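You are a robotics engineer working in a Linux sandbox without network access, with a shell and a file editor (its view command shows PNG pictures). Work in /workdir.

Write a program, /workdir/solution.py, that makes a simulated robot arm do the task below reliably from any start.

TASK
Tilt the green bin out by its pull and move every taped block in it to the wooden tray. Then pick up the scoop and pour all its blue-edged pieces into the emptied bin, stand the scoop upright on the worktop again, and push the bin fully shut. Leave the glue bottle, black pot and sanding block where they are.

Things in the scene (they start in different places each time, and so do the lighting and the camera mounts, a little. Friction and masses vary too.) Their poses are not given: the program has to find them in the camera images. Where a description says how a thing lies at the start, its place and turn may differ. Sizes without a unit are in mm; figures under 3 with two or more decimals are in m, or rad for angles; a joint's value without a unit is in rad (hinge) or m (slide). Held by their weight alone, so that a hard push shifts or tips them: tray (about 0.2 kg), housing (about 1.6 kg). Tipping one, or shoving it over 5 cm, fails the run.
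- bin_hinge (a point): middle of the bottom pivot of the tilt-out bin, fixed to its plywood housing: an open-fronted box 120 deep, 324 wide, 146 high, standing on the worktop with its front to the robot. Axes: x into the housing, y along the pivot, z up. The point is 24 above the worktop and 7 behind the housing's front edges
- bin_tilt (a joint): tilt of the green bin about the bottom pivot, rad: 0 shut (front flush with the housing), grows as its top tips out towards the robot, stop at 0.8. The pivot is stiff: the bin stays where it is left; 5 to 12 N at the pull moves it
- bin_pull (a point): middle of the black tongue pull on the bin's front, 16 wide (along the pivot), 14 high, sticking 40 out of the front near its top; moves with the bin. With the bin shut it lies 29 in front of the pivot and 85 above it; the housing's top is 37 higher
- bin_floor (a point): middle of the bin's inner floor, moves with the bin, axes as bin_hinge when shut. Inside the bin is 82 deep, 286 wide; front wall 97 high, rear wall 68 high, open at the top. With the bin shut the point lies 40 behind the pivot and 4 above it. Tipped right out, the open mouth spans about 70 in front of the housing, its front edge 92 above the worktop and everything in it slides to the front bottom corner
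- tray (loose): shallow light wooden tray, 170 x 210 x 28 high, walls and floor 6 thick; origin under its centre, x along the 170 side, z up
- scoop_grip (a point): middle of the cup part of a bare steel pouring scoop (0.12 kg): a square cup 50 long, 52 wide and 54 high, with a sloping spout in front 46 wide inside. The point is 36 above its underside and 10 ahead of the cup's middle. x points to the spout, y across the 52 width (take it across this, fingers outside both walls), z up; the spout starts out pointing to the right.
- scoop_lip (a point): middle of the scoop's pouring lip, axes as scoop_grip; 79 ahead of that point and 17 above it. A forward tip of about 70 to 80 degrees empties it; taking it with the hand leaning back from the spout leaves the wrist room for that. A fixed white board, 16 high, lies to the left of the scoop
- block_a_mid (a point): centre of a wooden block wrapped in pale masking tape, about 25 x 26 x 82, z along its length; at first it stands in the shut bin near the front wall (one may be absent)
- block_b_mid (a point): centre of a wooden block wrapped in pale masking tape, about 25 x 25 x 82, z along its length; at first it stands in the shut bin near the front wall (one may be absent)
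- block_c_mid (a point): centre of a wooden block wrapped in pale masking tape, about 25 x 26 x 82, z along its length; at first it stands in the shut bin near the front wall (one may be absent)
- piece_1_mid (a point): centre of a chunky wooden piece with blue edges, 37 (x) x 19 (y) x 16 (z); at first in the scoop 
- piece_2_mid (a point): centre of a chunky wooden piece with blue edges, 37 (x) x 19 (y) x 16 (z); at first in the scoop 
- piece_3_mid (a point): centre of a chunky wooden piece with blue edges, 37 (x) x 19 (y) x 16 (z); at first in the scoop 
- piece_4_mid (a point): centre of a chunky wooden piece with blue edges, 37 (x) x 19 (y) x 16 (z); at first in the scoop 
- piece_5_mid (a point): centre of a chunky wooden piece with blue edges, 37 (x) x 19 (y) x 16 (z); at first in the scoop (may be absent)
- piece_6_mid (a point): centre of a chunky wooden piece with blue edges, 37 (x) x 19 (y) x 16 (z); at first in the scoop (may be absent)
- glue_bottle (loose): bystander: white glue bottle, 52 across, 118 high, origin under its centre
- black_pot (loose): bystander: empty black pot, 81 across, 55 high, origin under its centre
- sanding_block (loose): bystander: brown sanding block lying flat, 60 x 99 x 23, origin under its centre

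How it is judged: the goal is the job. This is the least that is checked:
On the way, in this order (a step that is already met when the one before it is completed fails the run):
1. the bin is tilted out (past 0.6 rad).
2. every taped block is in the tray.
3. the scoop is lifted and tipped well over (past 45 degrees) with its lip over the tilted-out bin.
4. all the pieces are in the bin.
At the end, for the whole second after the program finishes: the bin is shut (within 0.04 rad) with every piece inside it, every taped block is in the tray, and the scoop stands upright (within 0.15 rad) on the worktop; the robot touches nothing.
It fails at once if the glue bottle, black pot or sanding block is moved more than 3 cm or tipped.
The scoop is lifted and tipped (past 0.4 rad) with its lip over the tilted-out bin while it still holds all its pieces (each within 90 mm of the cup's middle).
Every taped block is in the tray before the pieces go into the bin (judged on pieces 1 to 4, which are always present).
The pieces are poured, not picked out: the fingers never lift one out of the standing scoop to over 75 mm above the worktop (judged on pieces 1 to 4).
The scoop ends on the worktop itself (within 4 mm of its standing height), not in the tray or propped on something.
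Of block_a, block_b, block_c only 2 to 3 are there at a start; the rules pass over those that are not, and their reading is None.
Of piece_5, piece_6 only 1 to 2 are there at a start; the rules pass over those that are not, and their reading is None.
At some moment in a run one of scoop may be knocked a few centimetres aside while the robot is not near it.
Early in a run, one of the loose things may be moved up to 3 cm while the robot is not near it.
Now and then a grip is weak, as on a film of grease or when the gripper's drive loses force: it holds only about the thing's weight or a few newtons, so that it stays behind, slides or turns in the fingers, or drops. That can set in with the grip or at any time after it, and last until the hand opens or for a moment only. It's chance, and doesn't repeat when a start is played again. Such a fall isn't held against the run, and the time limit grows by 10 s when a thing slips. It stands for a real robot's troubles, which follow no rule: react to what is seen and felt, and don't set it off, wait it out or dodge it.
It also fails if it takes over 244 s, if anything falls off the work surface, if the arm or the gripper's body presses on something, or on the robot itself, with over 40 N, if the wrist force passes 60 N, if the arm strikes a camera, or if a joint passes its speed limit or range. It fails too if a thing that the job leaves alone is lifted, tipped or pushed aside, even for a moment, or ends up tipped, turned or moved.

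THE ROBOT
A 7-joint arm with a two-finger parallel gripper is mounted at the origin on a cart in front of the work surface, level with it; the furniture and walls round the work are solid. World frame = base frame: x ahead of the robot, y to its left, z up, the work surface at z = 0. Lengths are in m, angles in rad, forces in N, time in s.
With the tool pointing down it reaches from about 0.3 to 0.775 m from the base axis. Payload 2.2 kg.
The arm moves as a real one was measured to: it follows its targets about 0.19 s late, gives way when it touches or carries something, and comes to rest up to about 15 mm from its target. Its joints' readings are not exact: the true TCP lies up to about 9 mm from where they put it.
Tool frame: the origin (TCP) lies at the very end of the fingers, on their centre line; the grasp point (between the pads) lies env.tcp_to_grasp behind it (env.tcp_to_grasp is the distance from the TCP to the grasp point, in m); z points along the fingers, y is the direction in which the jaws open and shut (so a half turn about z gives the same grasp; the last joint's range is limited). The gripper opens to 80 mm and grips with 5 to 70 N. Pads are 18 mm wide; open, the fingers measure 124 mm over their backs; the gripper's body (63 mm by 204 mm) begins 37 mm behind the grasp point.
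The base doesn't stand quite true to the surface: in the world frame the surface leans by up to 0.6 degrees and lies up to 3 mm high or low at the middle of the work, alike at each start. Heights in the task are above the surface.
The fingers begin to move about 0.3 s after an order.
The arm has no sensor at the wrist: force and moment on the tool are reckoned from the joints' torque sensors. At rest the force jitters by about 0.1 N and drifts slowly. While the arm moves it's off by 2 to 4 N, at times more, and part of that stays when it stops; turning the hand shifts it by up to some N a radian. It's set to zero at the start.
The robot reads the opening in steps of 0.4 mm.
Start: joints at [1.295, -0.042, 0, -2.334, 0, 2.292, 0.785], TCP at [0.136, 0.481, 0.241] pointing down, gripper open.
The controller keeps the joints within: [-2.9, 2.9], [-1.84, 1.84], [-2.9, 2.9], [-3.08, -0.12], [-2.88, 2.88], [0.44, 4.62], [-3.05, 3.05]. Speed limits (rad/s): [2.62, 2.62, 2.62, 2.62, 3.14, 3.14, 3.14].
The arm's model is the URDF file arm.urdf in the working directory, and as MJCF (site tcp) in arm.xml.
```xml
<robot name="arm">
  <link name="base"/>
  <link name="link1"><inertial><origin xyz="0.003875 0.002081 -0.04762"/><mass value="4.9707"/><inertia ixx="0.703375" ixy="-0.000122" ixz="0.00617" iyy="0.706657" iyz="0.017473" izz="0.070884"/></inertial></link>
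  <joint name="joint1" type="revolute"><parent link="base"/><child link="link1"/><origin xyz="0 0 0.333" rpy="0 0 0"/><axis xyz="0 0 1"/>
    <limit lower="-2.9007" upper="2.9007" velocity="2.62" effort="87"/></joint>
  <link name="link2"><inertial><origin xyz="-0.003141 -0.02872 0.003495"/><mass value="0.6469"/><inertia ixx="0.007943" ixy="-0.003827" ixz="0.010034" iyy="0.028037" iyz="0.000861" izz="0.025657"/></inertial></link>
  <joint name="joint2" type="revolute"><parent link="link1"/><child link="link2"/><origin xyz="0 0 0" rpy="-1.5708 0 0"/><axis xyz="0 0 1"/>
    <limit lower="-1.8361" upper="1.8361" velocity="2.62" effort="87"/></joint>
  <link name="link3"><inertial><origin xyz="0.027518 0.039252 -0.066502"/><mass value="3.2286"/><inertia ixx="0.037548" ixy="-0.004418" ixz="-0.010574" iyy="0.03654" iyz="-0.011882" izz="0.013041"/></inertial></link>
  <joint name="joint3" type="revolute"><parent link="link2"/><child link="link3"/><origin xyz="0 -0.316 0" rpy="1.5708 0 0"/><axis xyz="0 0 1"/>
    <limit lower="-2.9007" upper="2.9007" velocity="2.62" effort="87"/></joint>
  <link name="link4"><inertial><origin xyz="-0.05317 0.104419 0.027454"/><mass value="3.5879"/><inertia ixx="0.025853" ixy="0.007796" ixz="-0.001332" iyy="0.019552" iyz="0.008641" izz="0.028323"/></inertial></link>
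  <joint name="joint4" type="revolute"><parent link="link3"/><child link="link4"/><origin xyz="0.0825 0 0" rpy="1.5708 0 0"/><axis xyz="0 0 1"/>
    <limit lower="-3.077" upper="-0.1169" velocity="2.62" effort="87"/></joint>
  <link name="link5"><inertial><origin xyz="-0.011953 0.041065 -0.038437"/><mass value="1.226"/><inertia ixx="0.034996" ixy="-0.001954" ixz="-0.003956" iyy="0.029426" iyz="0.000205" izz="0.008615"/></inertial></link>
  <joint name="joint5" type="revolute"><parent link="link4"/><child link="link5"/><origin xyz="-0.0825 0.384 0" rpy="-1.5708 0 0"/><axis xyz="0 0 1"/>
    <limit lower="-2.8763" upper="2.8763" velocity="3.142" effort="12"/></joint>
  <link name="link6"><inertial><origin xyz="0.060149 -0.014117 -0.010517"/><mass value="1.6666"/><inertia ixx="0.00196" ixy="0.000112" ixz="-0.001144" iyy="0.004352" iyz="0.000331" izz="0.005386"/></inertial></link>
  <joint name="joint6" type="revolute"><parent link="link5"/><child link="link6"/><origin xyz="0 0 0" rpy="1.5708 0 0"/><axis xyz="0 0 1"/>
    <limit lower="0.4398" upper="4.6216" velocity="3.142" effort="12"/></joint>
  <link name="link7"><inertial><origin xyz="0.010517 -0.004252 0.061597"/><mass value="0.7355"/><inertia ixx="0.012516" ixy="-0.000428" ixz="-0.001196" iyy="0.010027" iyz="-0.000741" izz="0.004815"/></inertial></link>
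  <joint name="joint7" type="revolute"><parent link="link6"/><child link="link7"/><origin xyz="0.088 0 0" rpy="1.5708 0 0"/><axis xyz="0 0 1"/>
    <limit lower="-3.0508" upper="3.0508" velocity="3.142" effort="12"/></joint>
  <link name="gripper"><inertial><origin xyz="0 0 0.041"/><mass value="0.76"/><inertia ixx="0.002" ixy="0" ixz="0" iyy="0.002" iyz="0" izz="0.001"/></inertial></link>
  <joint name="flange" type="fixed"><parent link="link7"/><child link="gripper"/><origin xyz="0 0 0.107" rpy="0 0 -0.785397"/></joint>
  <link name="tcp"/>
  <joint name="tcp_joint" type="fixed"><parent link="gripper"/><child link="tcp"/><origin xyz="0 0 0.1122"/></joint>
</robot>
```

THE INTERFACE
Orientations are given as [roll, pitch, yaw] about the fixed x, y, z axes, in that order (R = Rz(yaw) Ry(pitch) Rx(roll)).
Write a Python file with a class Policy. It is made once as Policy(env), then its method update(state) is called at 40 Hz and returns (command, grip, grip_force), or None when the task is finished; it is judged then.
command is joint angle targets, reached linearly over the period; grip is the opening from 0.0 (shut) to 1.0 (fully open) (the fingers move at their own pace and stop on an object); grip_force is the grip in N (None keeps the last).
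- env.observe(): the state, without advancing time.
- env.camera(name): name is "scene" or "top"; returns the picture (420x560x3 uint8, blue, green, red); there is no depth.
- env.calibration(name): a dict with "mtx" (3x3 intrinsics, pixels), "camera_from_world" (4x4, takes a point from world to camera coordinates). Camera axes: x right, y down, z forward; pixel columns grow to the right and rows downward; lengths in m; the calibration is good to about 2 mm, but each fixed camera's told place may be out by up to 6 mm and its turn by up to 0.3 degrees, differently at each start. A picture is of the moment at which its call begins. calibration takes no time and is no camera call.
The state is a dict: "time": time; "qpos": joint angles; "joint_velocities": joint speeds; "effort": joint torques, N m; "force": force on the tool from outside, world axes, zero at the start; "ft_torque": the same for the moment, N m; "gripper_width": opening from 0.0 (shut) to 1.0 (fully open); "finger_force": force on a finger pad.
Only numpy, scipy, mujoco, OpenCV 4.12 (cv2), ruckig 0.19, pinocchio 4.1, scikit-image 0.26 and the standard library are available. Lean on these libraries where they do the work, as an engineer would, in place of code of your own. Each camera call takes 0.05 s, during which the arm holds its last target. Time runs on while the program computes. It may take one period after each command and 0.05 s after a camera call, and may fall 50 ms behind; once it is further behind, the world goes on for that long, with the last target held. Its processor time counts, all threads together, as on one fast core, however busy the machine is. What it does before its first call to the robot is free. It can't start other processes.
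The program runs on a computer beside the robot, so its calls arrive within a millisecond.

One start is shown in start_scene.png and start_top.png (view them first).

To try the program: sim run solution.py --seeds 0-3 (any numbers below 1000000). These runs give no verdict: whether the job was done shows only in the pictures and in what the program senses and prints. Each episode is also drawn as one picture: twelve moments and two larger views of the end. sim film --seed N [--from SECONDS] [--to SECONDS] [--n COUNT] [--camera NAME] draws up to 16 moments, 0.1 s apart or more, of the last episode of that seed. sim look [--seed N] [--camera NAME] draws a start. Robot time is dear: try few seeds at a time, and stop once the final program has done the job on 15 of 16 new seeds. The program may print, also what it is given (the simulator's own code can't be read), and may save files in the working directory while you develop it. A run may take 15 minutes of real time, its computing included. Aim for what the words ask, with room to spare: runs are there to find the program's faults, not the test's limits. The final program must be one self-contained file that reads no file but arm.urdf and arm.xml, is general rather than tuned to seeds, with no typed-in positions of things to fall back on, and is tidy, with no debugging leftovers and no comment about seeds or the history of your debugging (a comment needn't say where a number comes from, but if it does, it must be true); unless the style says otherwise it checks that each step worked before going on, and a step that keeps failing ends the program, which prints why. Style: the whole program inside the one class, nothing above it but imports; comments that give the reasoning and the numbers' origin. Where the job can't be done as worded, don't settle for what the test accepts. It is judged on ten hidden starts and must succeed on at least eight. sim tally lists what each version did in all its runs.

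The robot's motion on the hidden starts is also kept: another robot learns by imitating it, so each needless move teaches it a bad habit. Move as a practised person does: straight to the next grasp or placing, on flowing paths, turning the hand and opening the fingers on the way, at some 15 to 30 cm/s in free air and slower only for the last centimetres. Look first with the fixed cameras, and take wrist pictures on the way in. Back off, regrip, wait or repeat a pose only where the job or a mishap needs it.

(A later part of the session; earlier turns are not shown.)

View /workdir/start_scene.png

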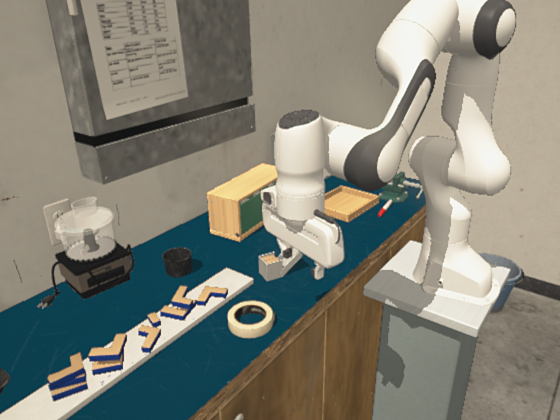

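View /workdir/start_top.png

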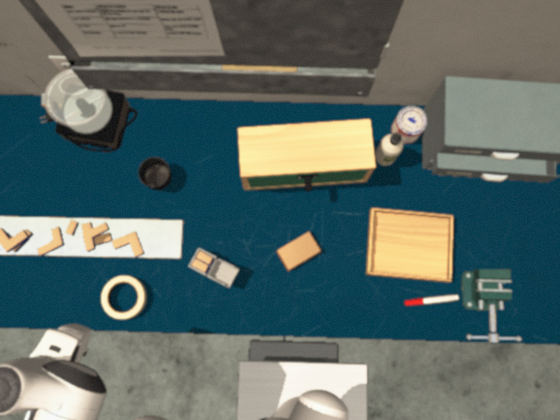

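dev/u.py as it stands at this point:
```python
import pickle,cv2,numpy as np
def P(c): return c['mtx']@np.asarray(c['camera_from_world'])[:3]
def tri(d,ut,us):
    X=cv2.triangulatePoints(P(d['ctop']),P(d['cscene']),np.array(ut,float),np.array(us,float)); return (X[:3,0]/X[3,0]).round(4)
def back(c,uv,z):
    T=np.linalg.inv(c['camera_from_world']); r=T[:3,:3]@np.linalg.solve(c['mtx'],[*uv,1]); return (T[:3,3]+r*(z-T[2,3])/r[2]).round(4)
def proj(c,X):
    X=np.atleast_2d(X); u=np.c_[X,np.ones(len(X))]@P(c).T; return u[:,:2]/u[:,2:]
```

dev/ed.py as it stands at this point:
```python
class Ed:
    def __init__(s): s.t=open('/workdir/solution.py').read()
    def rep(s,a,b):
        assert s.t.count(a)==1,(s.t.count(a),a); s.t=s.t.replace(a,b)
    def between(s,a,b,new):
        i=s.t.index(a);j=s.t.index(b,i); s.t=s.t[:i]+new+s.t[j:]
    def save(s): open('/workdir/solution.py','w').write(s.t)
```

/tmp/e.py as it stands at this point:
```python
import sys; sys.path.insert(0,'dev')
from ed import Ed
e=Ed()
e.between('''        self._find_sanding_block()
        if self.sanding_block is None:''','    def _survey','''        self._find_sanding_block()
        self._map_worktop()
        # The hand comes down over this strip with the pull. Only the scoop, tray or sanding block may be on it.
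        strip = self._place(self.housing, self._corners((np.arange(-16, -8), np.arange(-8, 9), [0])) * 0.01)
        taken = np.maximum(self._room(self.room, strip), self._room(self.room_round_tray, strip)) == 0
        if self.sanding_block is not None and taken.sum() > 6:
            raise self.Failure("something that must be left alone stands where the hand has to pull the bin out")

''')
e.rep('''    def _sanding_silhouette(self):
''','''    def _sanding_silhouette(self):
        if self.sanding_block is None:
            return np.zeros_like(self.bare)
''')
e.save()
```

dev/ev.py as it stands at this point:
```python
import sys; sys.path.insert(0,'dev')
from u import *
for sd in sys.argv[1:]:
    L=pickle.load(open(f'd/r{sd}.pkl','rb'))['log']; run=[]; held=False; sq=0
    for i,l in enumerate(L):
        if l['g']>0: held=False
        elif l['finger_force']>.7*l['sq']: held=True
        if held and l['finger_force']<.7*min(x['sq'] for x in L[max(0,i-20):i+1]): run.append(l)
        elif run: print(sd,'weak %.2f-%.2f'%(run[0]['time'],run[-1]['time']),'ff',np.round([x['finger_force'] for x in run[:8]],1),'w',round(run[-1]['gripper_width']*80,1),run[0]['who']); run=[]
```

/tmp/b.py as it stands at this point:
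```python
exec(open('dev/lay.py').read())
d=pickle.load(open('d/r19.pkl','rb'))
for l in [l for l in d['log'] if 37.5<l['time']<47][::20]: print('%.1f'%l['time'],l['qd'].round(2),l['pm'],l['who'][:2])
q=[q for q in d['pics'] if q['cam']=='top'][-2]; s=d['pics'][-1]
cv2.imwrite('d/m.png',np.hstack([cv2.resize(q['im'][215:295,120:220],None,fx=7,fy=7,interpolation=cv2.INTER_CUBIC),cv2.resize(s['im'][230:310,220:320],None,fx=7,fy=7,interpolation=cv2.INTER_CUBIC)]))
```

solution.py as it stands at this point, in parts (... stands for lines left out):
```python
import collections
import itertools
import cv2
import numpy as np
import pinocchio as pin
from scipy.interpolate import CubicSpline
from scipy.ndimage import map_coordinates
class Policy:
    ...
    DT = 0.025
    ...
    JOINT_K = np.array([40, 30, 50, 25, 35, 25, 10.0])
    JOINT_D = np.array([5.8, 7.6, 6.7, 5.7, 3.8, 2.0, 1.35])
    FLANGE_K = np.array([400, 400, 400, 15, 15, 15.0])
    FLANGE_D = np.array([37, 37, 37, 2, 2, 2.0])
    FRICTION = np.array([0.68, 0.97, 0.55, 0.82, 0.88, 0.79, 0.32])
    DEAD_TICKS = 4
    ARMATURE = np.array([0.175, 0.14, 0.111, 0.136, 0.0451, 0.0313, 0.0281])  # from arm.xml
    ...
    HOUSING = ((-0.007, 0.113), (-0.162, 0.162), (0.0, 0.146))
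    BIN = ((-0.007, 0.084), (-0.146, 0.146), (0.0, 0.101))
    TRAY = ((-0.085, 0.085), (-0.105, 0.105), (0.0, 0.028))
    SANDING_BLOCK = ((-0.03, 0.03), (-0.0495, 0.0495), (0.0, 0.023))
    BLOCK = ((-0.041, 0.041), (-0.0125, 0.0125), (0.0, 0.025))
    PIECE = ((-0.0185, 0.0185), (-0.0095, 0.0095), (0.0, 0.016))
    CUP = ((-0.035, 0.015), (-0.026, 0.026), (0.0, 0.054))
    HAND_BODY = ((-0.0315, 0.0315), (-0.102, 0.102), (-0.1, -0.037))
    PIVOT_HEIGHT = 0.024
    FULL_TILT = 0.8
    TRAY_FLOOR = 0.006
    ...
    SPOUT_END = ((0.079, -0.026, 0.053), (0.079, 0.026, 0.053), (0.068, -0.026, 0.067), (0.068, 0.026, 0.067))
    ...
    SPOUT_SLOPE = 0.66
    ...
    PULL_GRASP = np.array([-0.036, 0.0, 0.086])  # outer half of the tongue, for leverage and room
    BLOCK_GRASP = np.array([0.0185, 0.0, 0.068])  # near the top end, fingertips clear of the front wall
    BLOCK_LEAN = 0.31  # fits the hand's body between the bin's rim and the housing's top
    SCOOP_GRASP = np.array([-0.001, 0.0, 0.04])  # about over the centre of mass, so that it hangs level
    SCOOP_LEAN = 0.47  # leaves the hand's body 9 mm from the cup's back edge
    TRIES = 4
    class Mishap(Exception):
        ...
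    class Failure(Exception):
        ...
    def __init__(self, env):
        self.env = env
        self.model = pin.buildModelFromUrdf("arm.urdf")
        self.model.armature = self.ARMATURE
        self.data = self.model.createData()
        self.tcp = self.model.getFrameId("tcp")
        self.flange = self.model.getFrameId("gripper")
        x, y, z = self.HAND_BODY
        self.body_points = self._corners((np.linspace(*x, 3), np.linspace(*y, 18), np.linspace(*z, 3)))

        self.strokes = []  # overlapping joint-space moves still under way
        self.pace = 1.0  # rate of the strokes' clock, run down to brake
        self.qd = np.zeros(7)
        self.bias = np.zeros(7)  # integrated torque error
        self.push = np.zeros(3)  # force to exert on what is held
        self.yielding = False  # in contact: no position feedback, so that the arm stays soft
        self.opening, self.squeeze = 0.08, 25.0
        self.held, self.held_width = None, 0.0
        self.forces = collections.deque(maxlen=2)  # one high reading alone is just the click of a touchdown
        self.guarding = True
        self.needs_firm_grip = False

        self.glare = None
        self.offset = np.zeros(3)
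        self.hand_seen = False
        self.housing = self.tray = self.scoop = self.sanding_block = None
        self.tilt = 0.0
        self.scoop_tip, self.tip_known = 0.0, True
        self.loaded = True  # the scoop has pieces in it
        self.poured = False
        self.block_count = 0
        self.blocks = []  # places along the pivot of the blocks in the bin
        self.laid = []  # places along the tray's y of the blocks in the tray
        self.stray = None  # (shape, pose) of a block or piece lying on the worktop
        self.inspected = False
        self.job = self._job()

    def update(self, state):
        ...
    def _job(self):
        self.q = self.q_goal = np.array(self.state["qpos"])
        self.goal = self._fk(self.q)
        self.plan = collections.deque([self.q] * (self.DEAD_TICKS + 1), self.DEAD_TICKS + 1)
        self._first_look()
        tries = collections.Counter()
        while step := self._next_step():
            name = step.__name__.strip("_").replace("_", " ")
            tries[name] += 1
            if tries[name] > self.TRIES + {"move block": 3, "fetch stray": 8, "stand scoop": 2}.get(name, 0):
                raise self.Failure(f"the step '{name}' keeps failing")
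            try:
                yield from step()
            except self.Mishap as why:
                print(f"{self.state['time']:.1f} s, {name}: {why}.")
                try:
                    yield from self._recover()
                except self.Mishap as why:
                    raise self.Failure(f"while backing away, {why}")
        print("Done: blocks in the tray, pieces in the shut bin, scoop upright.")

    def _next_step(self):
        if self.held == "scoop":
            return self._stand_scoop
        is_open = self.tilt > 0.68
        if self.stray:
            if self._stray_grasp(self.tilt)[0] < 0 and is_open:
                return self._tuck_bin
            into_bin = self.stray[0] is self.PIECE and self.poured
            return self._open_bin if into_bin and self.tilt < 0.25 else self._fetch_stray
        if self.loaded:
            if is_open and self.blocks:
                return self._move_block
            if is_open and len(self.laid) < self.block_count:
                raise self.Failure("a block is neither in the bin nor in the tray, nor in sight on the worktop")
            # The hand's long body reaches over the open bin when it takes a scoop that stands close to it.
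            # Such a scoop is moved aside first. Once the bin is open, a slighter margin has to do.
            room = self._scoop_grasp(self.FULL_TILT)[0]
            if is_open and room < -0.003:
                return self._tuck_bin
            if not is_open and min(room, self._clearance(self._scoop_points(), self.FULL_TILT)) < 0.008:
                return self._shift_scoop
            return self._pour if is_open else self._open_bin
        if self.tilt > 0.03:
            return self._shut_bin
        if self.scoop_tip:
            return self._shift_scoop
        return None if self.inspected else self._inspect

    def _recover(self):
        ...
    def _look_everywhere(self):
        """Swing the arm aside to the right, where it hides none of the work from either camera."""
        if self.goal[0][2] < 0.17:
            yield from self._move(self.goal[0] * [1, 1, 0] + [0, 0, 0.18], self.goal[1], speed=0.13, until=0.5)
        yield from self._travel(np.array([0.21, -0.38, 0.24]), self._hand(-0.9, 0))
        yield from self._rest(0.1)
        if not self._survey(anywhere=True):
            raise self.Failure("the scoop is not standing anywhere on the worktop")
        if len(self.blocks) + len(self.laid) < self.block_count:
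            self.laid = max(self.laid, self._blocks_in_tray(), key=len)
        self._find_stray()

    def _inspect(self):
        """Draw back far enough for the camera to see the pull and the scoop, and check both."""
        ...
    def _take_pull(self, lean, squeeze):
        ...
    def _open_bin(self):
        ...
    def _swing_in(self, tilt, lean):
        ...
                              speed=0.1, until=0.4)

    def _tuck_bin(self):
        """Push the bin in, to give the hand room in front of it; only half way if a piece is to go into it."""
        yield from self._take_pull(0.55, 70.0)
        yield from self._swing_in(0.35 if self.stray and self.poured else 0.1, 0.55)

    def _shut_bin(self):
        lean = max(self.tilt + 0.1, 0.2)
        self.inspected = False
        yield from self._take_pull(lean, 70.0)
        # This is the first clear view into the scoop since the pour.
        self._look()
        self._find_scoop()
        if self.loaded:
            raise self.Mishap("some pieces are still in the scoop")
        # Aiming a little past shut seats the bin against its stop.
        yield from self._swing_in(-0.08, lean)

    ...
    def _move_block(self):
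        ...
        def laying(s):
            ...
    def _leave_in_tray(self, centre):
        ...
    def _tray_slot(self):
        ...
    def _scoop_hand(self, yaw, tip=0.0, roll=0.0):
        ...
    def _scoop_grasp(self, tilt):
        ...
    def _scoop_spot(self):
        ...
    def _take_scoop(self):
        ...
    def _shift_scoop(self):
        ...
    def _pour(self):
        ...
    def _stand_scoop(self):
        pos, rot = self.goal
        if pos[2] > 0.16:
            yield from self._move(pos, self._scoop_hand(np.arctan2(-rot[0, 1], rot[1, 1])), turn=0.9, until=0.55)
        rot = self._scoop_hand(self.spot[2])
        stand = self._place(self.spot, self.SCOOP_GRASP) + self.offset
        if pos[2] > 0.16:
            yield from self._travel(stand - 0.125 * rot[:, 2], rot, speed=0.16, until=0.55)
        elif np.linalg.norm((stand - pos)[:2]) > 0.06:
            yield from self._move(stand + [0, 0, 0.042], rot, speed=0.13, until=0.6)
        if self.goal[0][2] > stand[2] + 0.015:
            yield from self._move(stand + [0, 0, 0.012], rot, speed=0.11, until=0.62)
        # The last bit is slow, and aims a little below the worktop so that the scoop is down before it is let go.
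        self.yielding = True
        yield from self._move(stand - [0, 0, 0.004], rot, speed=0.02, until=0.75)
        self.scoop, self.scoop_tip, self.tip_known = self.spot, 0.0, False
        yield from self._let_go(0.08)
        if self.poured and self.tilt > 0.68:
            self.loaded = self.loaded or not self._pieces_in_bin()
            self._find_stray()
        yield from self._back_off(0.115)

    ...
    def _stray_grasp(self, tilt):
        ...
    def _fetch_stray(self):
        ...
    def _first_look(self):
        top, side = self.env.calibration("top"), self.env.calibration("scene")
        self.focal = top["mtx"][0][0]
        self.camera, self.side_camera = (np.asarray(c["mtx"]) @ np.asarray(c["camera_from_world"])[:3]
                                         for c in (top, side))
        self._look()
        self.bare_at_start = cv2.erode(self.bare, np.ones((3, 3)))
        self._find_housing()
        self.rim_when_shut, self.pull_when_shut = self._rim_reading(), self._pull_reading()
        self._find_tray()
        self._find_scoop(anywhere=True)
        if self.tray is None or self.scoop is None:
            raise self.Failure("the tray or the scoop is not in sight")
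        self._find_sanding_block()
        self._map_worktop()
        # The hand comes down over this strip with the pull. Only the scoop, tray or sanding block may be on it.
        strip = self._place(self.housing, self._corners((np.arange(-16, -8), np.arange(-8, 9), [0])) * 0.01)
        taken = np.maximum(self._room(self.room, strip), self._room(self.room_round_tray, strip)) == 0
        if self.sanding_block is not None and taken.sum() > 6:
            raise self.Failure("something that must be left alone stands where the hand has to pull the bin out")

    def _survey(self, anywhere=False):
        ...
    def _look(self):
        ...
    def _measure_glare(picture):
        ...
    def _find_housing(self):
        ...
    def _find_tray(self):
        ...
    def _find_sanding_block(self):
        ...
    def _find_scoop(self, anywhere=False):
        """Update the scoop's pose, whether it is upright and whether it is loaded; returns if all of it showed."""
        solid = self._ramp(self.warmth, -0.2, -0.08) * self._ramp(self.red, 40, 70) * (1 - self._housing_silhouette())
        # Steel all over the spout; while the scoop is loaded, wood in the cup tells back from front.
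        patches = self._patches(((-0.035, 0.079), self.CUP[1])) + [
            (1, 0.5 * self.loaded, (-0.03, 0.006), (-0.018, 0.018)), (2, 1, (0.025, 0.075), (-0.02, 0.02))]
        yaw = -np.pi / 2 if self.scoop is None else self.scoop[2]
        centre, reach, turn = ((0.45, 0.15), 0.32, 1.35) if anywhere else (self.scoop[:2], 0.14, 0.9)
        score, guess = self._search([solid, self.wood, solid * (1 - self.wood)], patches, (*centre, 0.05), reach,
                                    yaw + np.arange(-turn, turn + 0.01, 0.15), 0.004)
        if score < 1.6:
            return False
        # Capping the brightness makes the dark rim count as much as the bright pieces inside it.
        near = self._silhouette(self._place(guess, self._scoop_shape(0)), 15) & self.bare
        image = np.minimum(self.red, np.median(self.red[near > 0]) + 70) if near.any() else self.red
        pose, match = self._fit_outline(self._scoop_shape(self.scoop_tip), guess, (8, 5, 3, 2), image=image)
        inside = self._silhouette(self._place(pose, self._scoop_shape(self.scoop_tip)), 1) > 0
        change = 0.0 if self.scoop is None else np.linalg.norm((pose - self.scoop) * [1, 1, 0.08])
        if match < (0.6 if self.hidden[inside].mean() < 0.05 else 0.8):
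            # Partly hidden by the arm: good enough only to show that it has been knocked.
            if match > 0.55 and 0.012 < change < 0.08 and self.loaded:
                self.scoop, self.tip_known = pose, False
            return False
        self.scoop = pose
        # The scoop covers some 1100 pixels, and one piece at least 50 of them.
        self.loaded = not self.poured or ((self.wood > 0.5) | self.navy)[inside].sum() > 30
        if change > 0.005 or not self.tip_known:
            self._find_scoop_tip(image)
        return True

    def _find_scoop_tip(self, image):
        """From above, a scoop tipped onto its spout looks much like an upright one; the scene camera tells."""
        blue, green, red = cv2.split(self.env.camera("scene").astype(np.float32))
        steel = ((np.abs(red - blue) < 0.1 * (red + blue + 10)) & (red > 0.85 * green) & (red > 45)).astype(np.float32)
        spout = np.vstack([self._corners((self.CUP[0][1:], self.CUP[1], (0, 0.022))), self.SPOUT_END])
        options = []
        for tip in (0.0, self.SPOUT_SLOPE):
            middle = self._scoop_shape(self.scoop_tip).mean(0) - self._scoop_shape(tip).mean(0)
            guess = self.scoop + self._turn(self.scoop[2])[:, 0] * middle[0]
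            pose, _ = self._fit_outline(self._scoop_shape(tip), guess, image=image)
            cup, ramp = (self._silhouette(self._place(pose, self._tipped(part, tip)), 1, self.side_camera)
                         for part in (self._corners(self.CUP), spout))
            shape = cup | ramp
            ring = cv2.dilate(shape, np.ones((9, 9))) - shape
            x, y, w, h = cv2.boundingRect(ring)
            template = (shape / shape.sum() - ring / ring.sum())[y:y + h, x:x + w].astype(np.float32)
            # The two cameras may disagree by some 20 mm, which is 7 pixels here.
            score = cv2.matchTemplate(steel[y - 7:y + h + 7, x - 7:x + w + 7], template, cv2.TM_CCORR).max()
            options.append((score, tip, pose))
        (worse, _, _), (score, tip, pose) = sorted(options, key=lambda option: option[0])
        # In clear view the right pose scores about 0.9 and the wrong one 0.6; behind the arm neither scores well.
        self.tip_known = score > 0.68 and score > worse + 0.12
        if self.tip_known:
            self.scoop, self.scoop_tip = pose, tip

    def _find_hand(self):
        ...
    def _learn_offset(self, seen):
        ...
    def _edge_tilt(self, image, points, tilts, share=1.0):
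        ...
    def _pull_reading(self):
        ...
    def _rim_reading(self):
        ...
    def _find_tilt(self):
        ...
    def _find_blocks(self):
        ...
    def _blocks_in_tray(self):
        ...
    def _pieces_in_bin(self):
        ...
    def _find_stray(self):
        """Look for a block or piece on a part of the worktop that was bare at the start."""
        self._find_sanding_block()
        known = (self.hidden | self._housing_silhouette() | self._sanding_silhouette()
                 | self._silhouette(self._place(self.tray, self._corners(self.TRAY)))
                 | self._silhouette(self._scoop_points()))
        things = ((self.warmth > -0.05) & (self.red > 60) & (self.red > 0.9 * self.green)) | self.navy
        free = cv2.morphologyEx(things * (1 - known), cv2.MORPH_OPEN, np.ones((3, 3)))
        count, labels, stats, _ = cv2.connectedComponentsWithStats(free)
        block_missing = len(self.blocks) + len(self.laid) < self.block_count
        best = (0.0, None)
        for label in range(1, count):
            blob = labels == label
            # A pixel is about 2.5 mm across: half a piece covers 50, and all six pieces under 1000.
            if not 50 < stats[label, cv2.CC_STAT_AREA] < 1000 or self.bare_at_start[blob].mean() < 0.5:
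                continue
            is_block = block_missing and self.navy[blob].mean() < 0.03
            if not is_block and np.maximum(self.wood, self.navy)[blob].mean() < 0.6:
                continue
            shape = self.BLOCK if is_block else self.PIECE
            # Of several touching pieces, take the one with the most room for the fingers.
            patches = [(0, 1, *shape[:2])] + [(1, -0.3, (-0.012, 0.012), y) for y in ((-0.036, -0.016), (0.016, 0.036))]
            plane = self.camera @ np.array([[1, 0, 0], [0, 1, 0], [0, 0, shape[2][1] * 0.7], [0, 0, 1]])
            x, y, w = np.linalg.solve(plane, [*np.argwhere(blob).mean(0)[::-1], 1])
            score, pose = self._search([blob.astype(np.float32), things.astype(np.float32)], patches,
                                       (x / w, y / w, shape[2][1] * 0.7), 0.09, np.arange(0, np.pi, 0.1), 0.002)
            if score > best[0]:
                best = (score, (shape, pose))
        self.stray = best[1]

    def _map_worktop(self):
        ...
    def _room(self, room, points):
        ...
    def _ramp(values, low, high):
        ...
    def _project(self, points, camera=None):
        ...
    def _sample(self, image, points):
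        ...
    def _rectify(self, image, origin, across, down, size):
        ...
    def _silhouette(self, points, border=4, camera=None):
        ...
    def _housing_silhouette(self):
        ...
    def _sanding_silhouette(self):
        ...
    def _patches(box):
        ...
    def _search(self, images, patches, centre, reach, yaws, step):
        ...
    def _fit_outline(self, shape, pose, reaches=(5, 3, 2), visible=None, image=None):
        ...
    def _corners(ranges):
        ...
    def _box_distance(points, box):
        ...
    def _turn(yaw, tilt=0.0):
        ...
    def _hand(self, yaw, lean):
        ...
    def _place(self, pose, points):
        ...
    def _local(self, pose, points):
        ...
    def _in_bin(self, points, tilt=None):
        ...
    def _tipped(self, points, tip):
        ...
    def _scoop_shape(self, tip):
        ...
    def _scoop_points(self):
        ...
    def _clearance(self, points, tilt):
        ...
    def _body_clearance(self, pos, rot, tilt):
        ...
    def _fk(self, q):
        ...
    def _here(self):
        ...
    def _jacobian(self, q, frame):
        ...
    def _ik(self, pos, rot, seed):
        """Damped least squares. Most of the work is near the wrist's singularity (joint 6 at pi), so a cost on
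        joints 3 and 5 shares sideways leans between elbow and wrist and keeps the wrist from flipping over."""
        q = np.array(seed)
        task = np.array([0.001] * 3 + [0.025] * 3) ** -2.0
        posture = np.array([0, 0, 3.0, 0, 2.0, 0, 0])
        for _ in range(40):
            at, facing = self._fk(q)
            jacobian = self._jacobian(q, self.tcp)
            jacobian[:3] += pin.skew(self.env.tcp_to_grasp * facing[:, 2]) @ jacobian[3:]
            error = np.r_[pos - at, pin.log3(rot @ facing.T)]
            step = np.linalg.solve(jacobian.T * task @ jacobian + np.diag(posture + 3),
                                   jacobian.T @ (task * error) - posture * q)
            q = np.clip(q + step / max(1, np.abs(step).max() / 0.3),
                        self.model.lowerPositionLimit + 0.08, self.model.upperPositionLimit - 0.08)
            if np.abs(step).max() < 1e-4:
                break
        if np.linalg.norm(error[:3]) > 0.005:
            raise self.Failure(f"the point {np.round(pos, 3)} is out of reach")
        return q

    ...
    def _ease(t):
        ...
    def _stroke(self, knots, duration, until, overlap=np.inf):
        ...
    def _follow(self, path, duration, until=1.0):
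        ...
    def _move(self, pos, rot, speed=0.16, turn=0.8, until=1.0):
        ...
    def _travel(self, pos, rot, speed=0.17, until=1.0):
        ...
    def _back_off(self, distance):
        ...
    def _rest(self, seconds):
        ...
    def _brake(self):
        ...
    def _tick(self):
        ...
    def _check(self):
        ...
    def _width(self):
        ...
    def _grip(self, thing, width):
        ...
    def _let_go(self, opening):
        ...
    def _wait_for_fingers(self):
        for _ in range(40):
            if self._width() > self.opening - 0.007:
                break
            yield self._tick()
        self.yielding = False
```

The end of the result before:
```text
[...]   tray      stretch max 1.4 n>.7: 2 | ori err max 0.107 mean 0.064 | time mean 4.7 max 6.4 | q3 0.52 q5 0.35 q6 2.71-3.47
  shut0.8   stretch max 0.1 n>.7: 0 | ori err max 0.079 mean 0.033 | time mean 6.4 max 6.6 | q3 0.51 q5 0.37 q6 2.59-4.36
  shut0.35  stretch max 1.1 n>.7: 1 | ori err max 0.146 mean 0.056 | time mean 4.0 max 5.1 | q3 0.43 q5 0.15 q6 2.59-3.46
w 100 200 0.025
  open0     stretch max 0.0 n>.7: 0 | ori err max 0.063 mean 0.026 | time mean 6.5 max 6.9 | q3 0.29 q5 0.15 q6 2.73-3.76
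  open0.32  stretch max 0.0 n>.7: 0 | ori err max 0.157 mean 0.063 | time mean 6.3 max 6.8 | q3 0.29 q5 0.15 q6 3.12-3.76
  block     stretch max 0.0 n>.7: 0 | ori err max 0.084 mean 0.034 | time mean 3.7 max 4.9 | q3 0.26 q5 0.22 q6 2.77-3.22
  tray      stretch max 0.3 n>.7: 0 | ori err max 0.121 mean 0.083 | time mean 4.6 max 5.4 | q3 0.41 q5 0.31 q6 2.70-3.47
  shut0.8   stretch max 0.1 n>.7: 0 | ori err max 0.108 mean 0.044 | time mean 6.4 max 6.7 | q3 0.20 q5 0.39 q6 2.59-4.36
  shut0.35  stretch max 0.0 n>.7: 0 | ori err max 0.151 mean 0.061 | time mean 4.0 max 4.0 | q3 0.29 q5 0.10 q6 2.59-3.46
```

```bash
cd /workdir && cat > dev/jt.py <<'E'
import sys; sys.path.insert(0,'dev')
from u import *
o=[]
for sd in sys.argv[1:]:
    L=pickle.load(open(f'd/r{sd}.pkl','rb'))['log']; t=np.array([l['time'] for l in L]); q=np.array([l['qpos'] for l in L]); v=np.abs([l['joint_velocities'] for l in L])/[2.62,2.62,2.62,2.62,3.14,3.14,3.14]
    img=np.full((330,1800,3),255,np.uint8); T=max(t[-1],1)
    for s in range(0,int(T),2): x=int(s*1800/T); cv2.line(img,(x,0),(x,330),(230,230,230)); cv2.putText(img,str(s),(x,12),0,.4,(0,0,0))
    for y,c in((q[:,0],(0,0,0)),(q[:,2],(0,0,255)),(q[:,4],(0,160,0)),(q[:,5]-np.pi,(255,0,0)),(0*t,(200,200,200))): cv2.polylines(img,[np.c_[t*1800/T,150-y*90].astype(np.int32)],False,c)
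    cv2.polylines(img,[np.c_[t*1800/T,328-v.max(1)*100].astype(np.int32)],False,(200,0,200)); cv2.putText(img,sd,(3,40),0,.7,(0,0,0)); o.append(img)
cv2.imwrite('d/m.png',np.vstack(o))
E
python3 dev/jt.py 13 71 48 19
```

View /workdir/d/m.png

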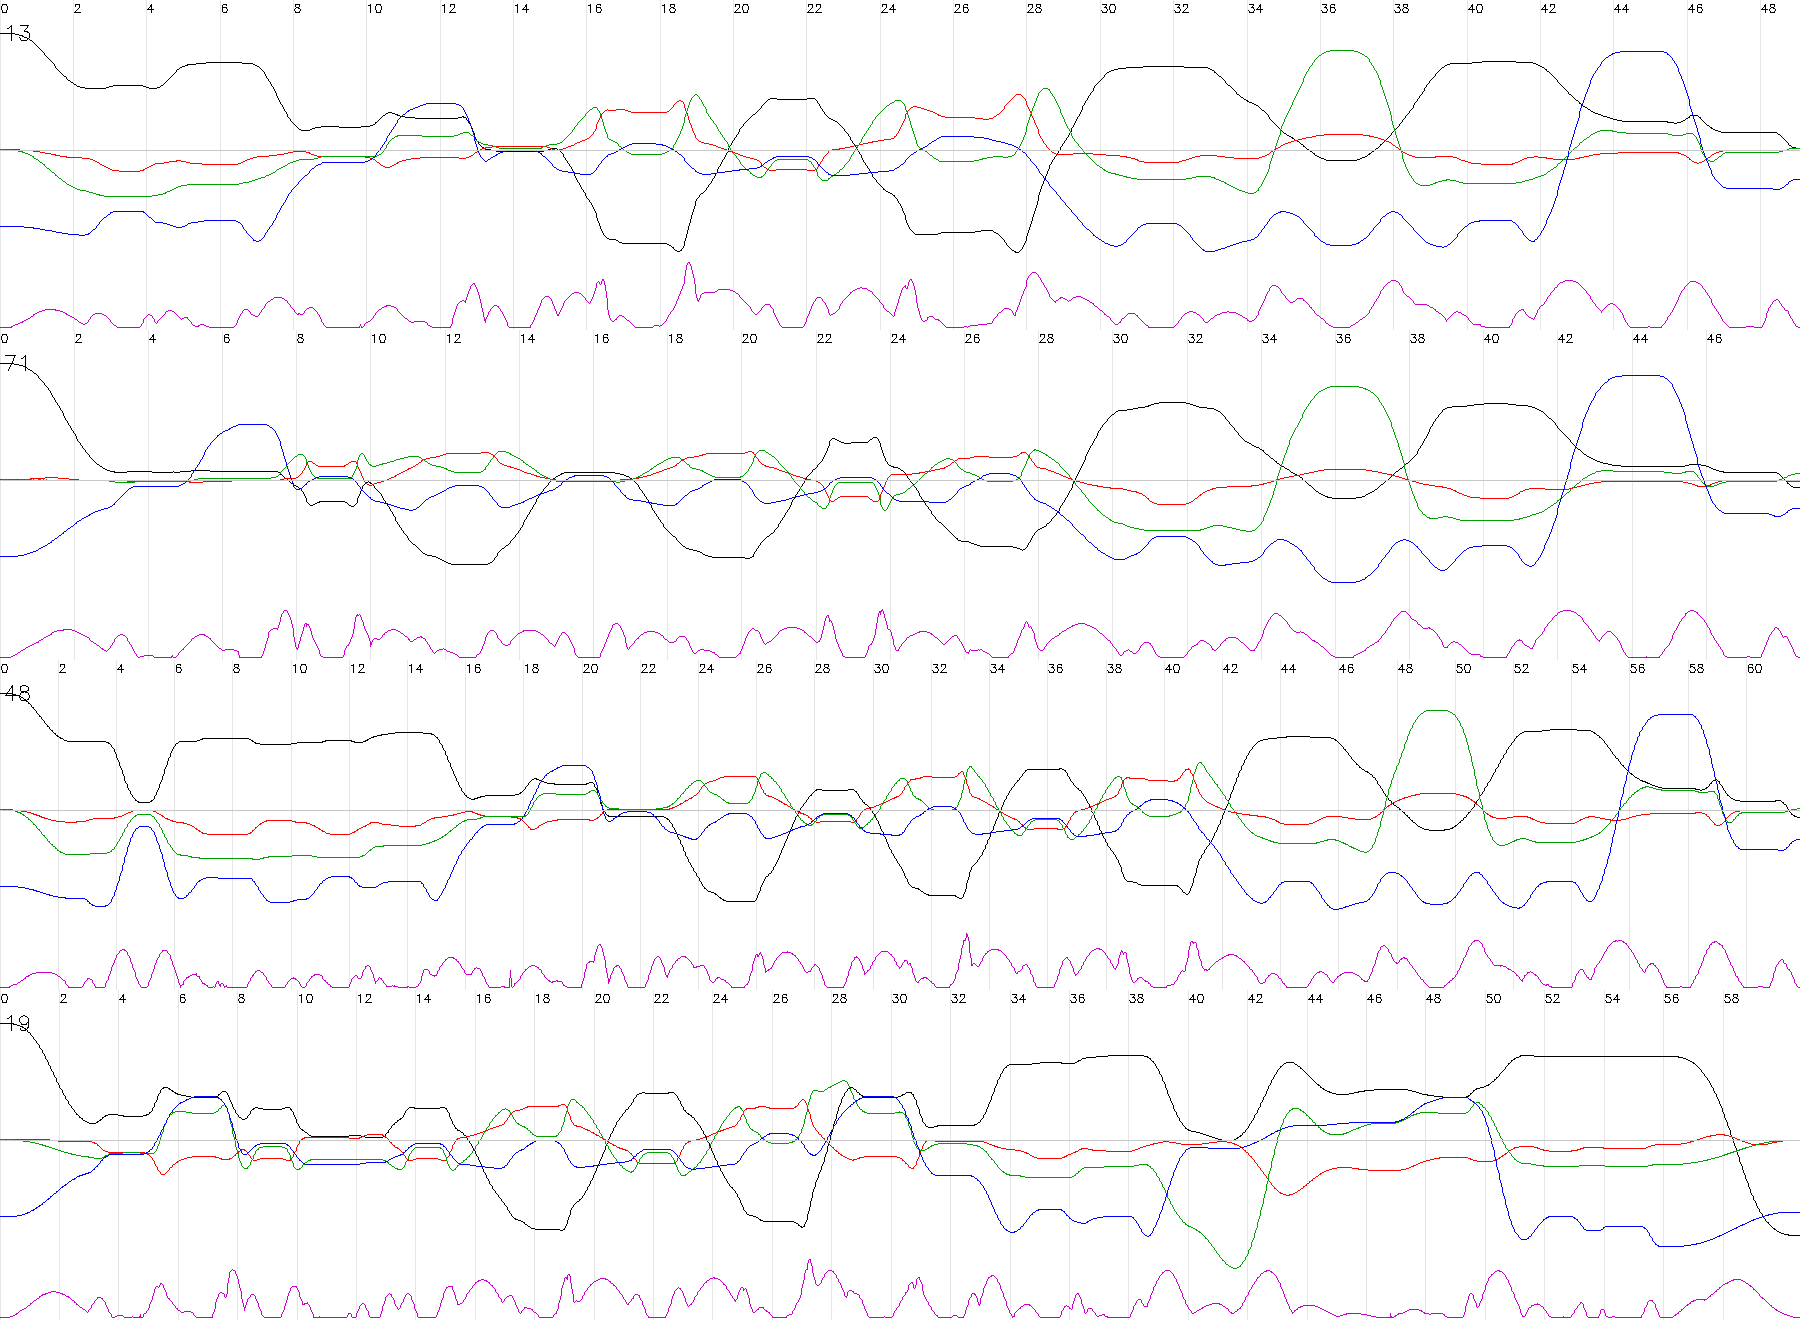

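```bash
cd /workdir && cat > /tmp/e.py <<'E'
import sys; sys.path.insert(0,'dev')
from ed import Ed
e=Ed()
e.between('        """Damped least squares.','        for _ in range(40):\n            at,','''        """Damped least squares, with a cost on joints 3 and 5, which lean the hand sideways.

        At the bin and the tray the wrist is near its singularity (joint 6 at pi), where the last few degrees of
        such a lean take wide swings of those joints. They do not matter there, so the cost is high.
        """
        q = np.array(seed)
        task = np.array([0.001] * 3 + [0.025] * 3) ** -2.0
        posture = np.array([0, 0, 3, 0, 2, 0, 0] if self.exact_lean else [0, 0, 40, 0, 150, 0, 0])
''')
e.rep('''        self.opening, self.squeeze = 0.08, 25.0
''','''        self.exact_lean = False
        self.opening, self.squeeze = 0.08, 25.0
''')
e.rep('''            try:
                yield from step()
''','''            self.exact_lean = step in (self._shift_scoop, self._pour, self._stand_scoop, self._fetch_stray)
            try:
                yield from step()
''')
e.between('''            room = self._scoop_grasp(self.FULL_TILT)[0]''','''            return self._pour if''','''            if self.tilt > 0.15 and self._scoop_grasp(self.tilt)[0] < -0.003:
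                return self._tuck_bin
            room = min(self._scoop_grasp(self.FULL_TILT)[0], self._clearance(self._scoop_points(), self.FULL_TILT))
            if not is_open and room < 0.008:
                return self._shift_scoop
''')
e.between('''        """Push the bin in, to give''','''    def _shut_bin''','''        """Push the bin in by half its travel, for room in front of it; the hand stays high over what is there."""
        lean = min(self.tilt + 0.1, 0.55)
        yield from self._take_pull(lean, 70.0)
        yield from self._swing_in(self.tilt + 0.1 - lean, lean)

''')
e.between('''        # Steel all over the spout;''','''        # Capping the bright''','''        yaw = -np.pi / 2 if self.scoop is None else self.scoop[2]
        centre, reach, turn = ((0.45, 0.15), 0.32, 1.35) if anywhere else (self.scoop[:2], 0.14, 0.9)
        images, yaws = [solid, self.wood, solid * (1 - self.wood)], yaw + np.arange(-turn, turn + 0.01, 0.15)
        # Steel all over the spout; while the scoop is loaded, wood in the cup tells back from front.
        patches = self._patches(((-0.035, 0.079), self.CUP[1])) + [
            (1, 0.5 * self.loaded, (-0.03, 0.006), (-0.018, 0.018)), (2, 1, (0.025, 0.075), (-0.02, 0.02))]
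        score, guess = self._search(images, patches, (*centre, 0.05), reach, yaws, 0.004)
        tip = self.scoop_tip
        if score < 1.6 and self.loaded and self.scoop is not None and (anywhere or tip):
            # Tipped onto its spout it shows its back wall, and the pieces may have slid forward.
            patches = self._patches(((-0.024, 0.098), self.CUP[1])) + [
                (1, 0.5, (0.014, 0.032), (-0.018, 0.018)), (2, 1, (-0.02, 0.002), (-0.02, 0.02))]
            score, guess = self._search(images, patches, (*centre, 0.05), reach, yaws, 0.004)
            tip = self.SPOUT_SLOPE
        if score < 1.6:
            return False
''')
e.rep('''self._fit_outline(self._scoop_shape(self.scoop_tip), guess, (8, 5, 3, 2), image=image)
        inside = self._silhouette(self._place(pose, self._scoop_shape(self.scoop_tip)), 1) > 0''','''self._fit_outline(self._scoop_shape(tip), guess, (8, 5, 3, 2), image=image)
        inside = self._silhouette(self._place(pose, self._scoop_shape(tip)), 1) > 0''')
e.rep('''        self.scoop = pose
        # The scoop covers''','''        self.scoop, self.scoop_tip = pose, tip
        # The scoop covers''')
e.save()
E
python3 /tmp/e.py; cat > /tmp/b.py <<'E'
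exec(open('dev/lay.py').read())
d=pickle.load(open('d/r19.pkl','rb')); pics=[q for q in d['pics'] if q['cam']=='top']; cur=[pics[0]]
class E:
    tcp_to_grasp=.0088
    calibration=lambda n:d['c'+n]; camera=lambda n:cur[0]['im'] if n=='top' else d['pics'][-1]['im']; observe=lambda:cur[0]['st']
class P(solution.Policy):
    def _search(s,*a): r=super()._search(*a); print('  search',r); return r
    def _fit_outline(s,*a,**k): r=super()._fit_outline(*a,**k); print('  fit',r); return r
p=P(E); p._first_look(); q=cur[0]=pics[-2]; p.scoop=q['scoop']; p.tilt=.77; p.block_count=2;p.laid=[0,1]; print('---')
print(p._survey(True),p.scoop,p.scoop_tip,p.tip_known); p._find_stray(); print(p.stray); print(p._find_scoop(),p.scoop,p.scoop_tip)
v=q['im'].copy(); v=cv2.resize(v,None,fx=7,fy=7,interpolation=cv2.INTER_CUBIC)
for u in p._project(p._scoop_points()): cv2.circle(v,tuple(((u+.5)*7).astype(int)),3,(0,0,255),-1)
cv2.imwrite('d/m.png',v[240*7:320*7,140*7:260*7])
E
python3 /tmp/b.py
```

View /workdir/d/m.png

```text
  search (np.float32(0.93379223), array([ 0.574,  0.07 , -0.08 ]))
  fit (array([ 0.574,  0.074, -0.106]), np.float64(1.0))
  search (np.float32(0.9468194), array([ 0.476, -0.258, -0.   ]))
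  fit (array([ 0.48 , -0.262,  0.016]), np.float64(1.0))
  search (np.float32(2.4126673), array([ 0.411,  0.265, -1.721]))
  fit (array([ 0.413,  0.265, -1.78 ]), np.float64(0.9487179487179487))
  search (np.float32(0.8771673), array([0.358, 0.037, 0.4  ]))
  fit (array([0.361, 0.038, 0.442]), np.float64(1.0))
---
  fit (array([ 0.581,  0.074, -0.114]), np.float64(1.0))
  search (np.float32(0.9661552), array([ 0.48 , -0.256,  0.016]))
  fit (array([ 0.48 , -0.262,  0.016]), np.float64(1.0))
  search (np.float32(1.8358076), array([ 0.427,  0.43 , -1.676]))
  fit (array([ 0.424,  0.495, -1.629]), np.float64(0.3375))
False [ 0.347  0.315 -1.676] 0.0 True
  search (np.float32(0.89430207), array([0.361, 0.038, 0.4  ]))
  fit (array([0.361, 0.038, 0.441]), np.float64(1.0))
  search (np.float32(0.75900686), array([0.329, 0.22 , 1.   ]))
(((-0.0185, 0.0185), (-0.0095, 0.0095), (0.0, 0.016)), array([0.329, 0.22 , 1.   ]))
  search (np.float32(1.9491949), array([ 0.43 ,  0.43 , -1.376]))
  fit (array([ 0.424,  0.473, -1.639]), np.float64(0.345679012345679))
False [ 0.347  0.315 -1.676] 0.0
```

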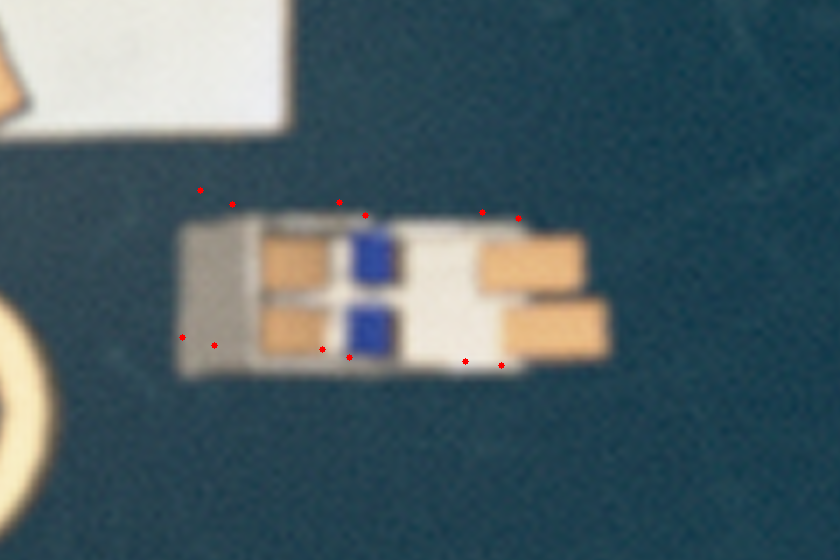

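```bash
cd /workdir && cat > /tmp/e.py <<'E'
import sys; sys.path.insert(0,'dev')
from ed import Ed
e=Ed()
e.rep('''        yaw = -np.pi / 2 if self.scoop is None''','''        solid *= 1 - self.clutter
        yaw = -np.pi / 2 if self.scoop is None''')
e.rep('''        self._find_scoop(anywhere=True)
''','''        self.clutter = 0
        self._find_scoop(anywhere=True)
''')
e.rep('''        self._find_sanding_block()
        self._map_worktop()
''','''        # The white board, with wooden shapes on it, can pass for a scoop that has tipped or is partly hidden.
        self.clutter = (self.red > 100) * (1 - self._silhouette(self._scoop_points(), 7))
        self._find_sanding_block()
        self._map_worktop()
''')
e.rep('''        is_open = self.tilt > 0.68
        if self.stray:''','''        if self.may_have_spilt and not self.scoop_tip:
            return self._look_everywhere
        is_open = self.tilt > 0.68
        if self.stray and not (self.loaded and self.scoop_tip):''')
e.rep("            if not is_open and room < 0.008:","            if self.scoop_tip or (not is_open and room < 0.008):")
e.rep('''        if self.loaded:
            self.spot = self._scoop_spot()
''','''        if self.loaded:
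            self.spot, self.may_have_spilt = self._scoop_spot(), self.scoop_tip > 0
''')
e.rep('''        self._find_stray()

    def _inspect''','''        self._find_stray()
        self.may_have_spilt = False

    def _inspect''')
e.rep("        self.poured = False\n","        self.poured = self.may_have_spilt = False\n")
e.save()
E
python3 /tmp/e.py; python3 /tmp/b.py | sed -n '/---/,$p'; sed -n 128,165p solution.py
```

View /workdir/d/m.png

```text
---
  fit (array([ 0.581,  0.074, -0.114]), np.float64(1.0))
  search (np.float32(0.9661552), array([ 0.48 , -0.256,  0.016]))
  fit (array([ 0.48 , -0.262,  0.016]), np.float64(1.0))
  search (np.float32(1.6791034), array([ 0.431, -0.176, -1.826]))
  fit (array([ 0.416, -0.19 , -1.605]), np.float64(0.5176470588235295))
False [ 0.347  0.315 -1.676] 0.0 True
  search (np.float32(0.89430207), array([0.361, 0.038, 0.4  ]))
  fit (array([0.361, 0.038, 0.441]), np.float64(1.0))
  search (np.float32(0.75900686), array([0.329, 0.22 , 1.   ]))
(((-0.0185, 0.0185), (-0.0095, 0.0095), (0.0, 0.016)), array([0.329, 0.22 , 1.   ]))
  search (np.float32(1.6634979), array([ 0.338,  0.312, -1.676]))
  fit (array([ 0.34 ,  0.319, -1.612]), np.float64(0.8125))
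  fit (array([ 0.34 ,  0.319, -1.612]), np.float64(0.8125))
  fit (array([ 0.339,  0.335, -1.575]), np.float64(0.8555555555555555))
True [ 0.339  0.335 -1.575] 0.66
                yield from step()
            except self.Mishap as why:
                print(f"{self.state['time']:.1f} s, {name}: {why}.")
                try:
                    yield from self._recover()
                except self.Mishap as why:
                    raise self.Failure(f"while backing away, {why}")
        print("Done: blocks in the tray, pieces in the shut bin, scoop upright.")

    def _next_step(self):
        if self.held == "scoop":
            return self._stand_scoop
        if self.may_have_spilt and not self.scoop_tip:
            return self._look_everywhere
        is_open = self.tilt > 0.68
        if self.stray and not (self.loaded and self.scoop_tip):
            if self._stray_grasp(self.tilt)[0] < 0 and is_open:
                return self._tuck_bin
            into_bin = self.stray[0] is self.PIECE and self.poured
            return self._open_bin if into_bin and self.tilt < 0.25 else self._fetch_stray
        if self.loaded:
            if is_open and self.blocks:
                return self._move_block
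            if is_open and len(self.laid) < self.block_count:
                raise self.Failure("a block is neither in the bin nor in the tray, nor in sight on the worktop")
            # The hand's long body reaches over the open bin when it takes a scoop that stands close to it.
            # Such a scoop is moved aside first. Once the bin is open, a slighter margin has to do.
            if self.tilt > 0.15 and self._scoop_grasp(self.tilt)[0] < -0.003:
                return self._tuck_bin
            room = min(self._scoop_grasp(self.FULL_TILT)[0], self._clearance(self._scoop_points(), self.FULL_TILT))
            if self.scoop_tip or (not is_open and room < 0.008):
                return self._shift_scoop
            return self._pour if is_open else self._open_bin
        if self.tilt > 0.03:
            return self._shut_bin
        if self.scoop_tip:
            return self._shift_scoop
        return None if self.inspected else self._inspect
```

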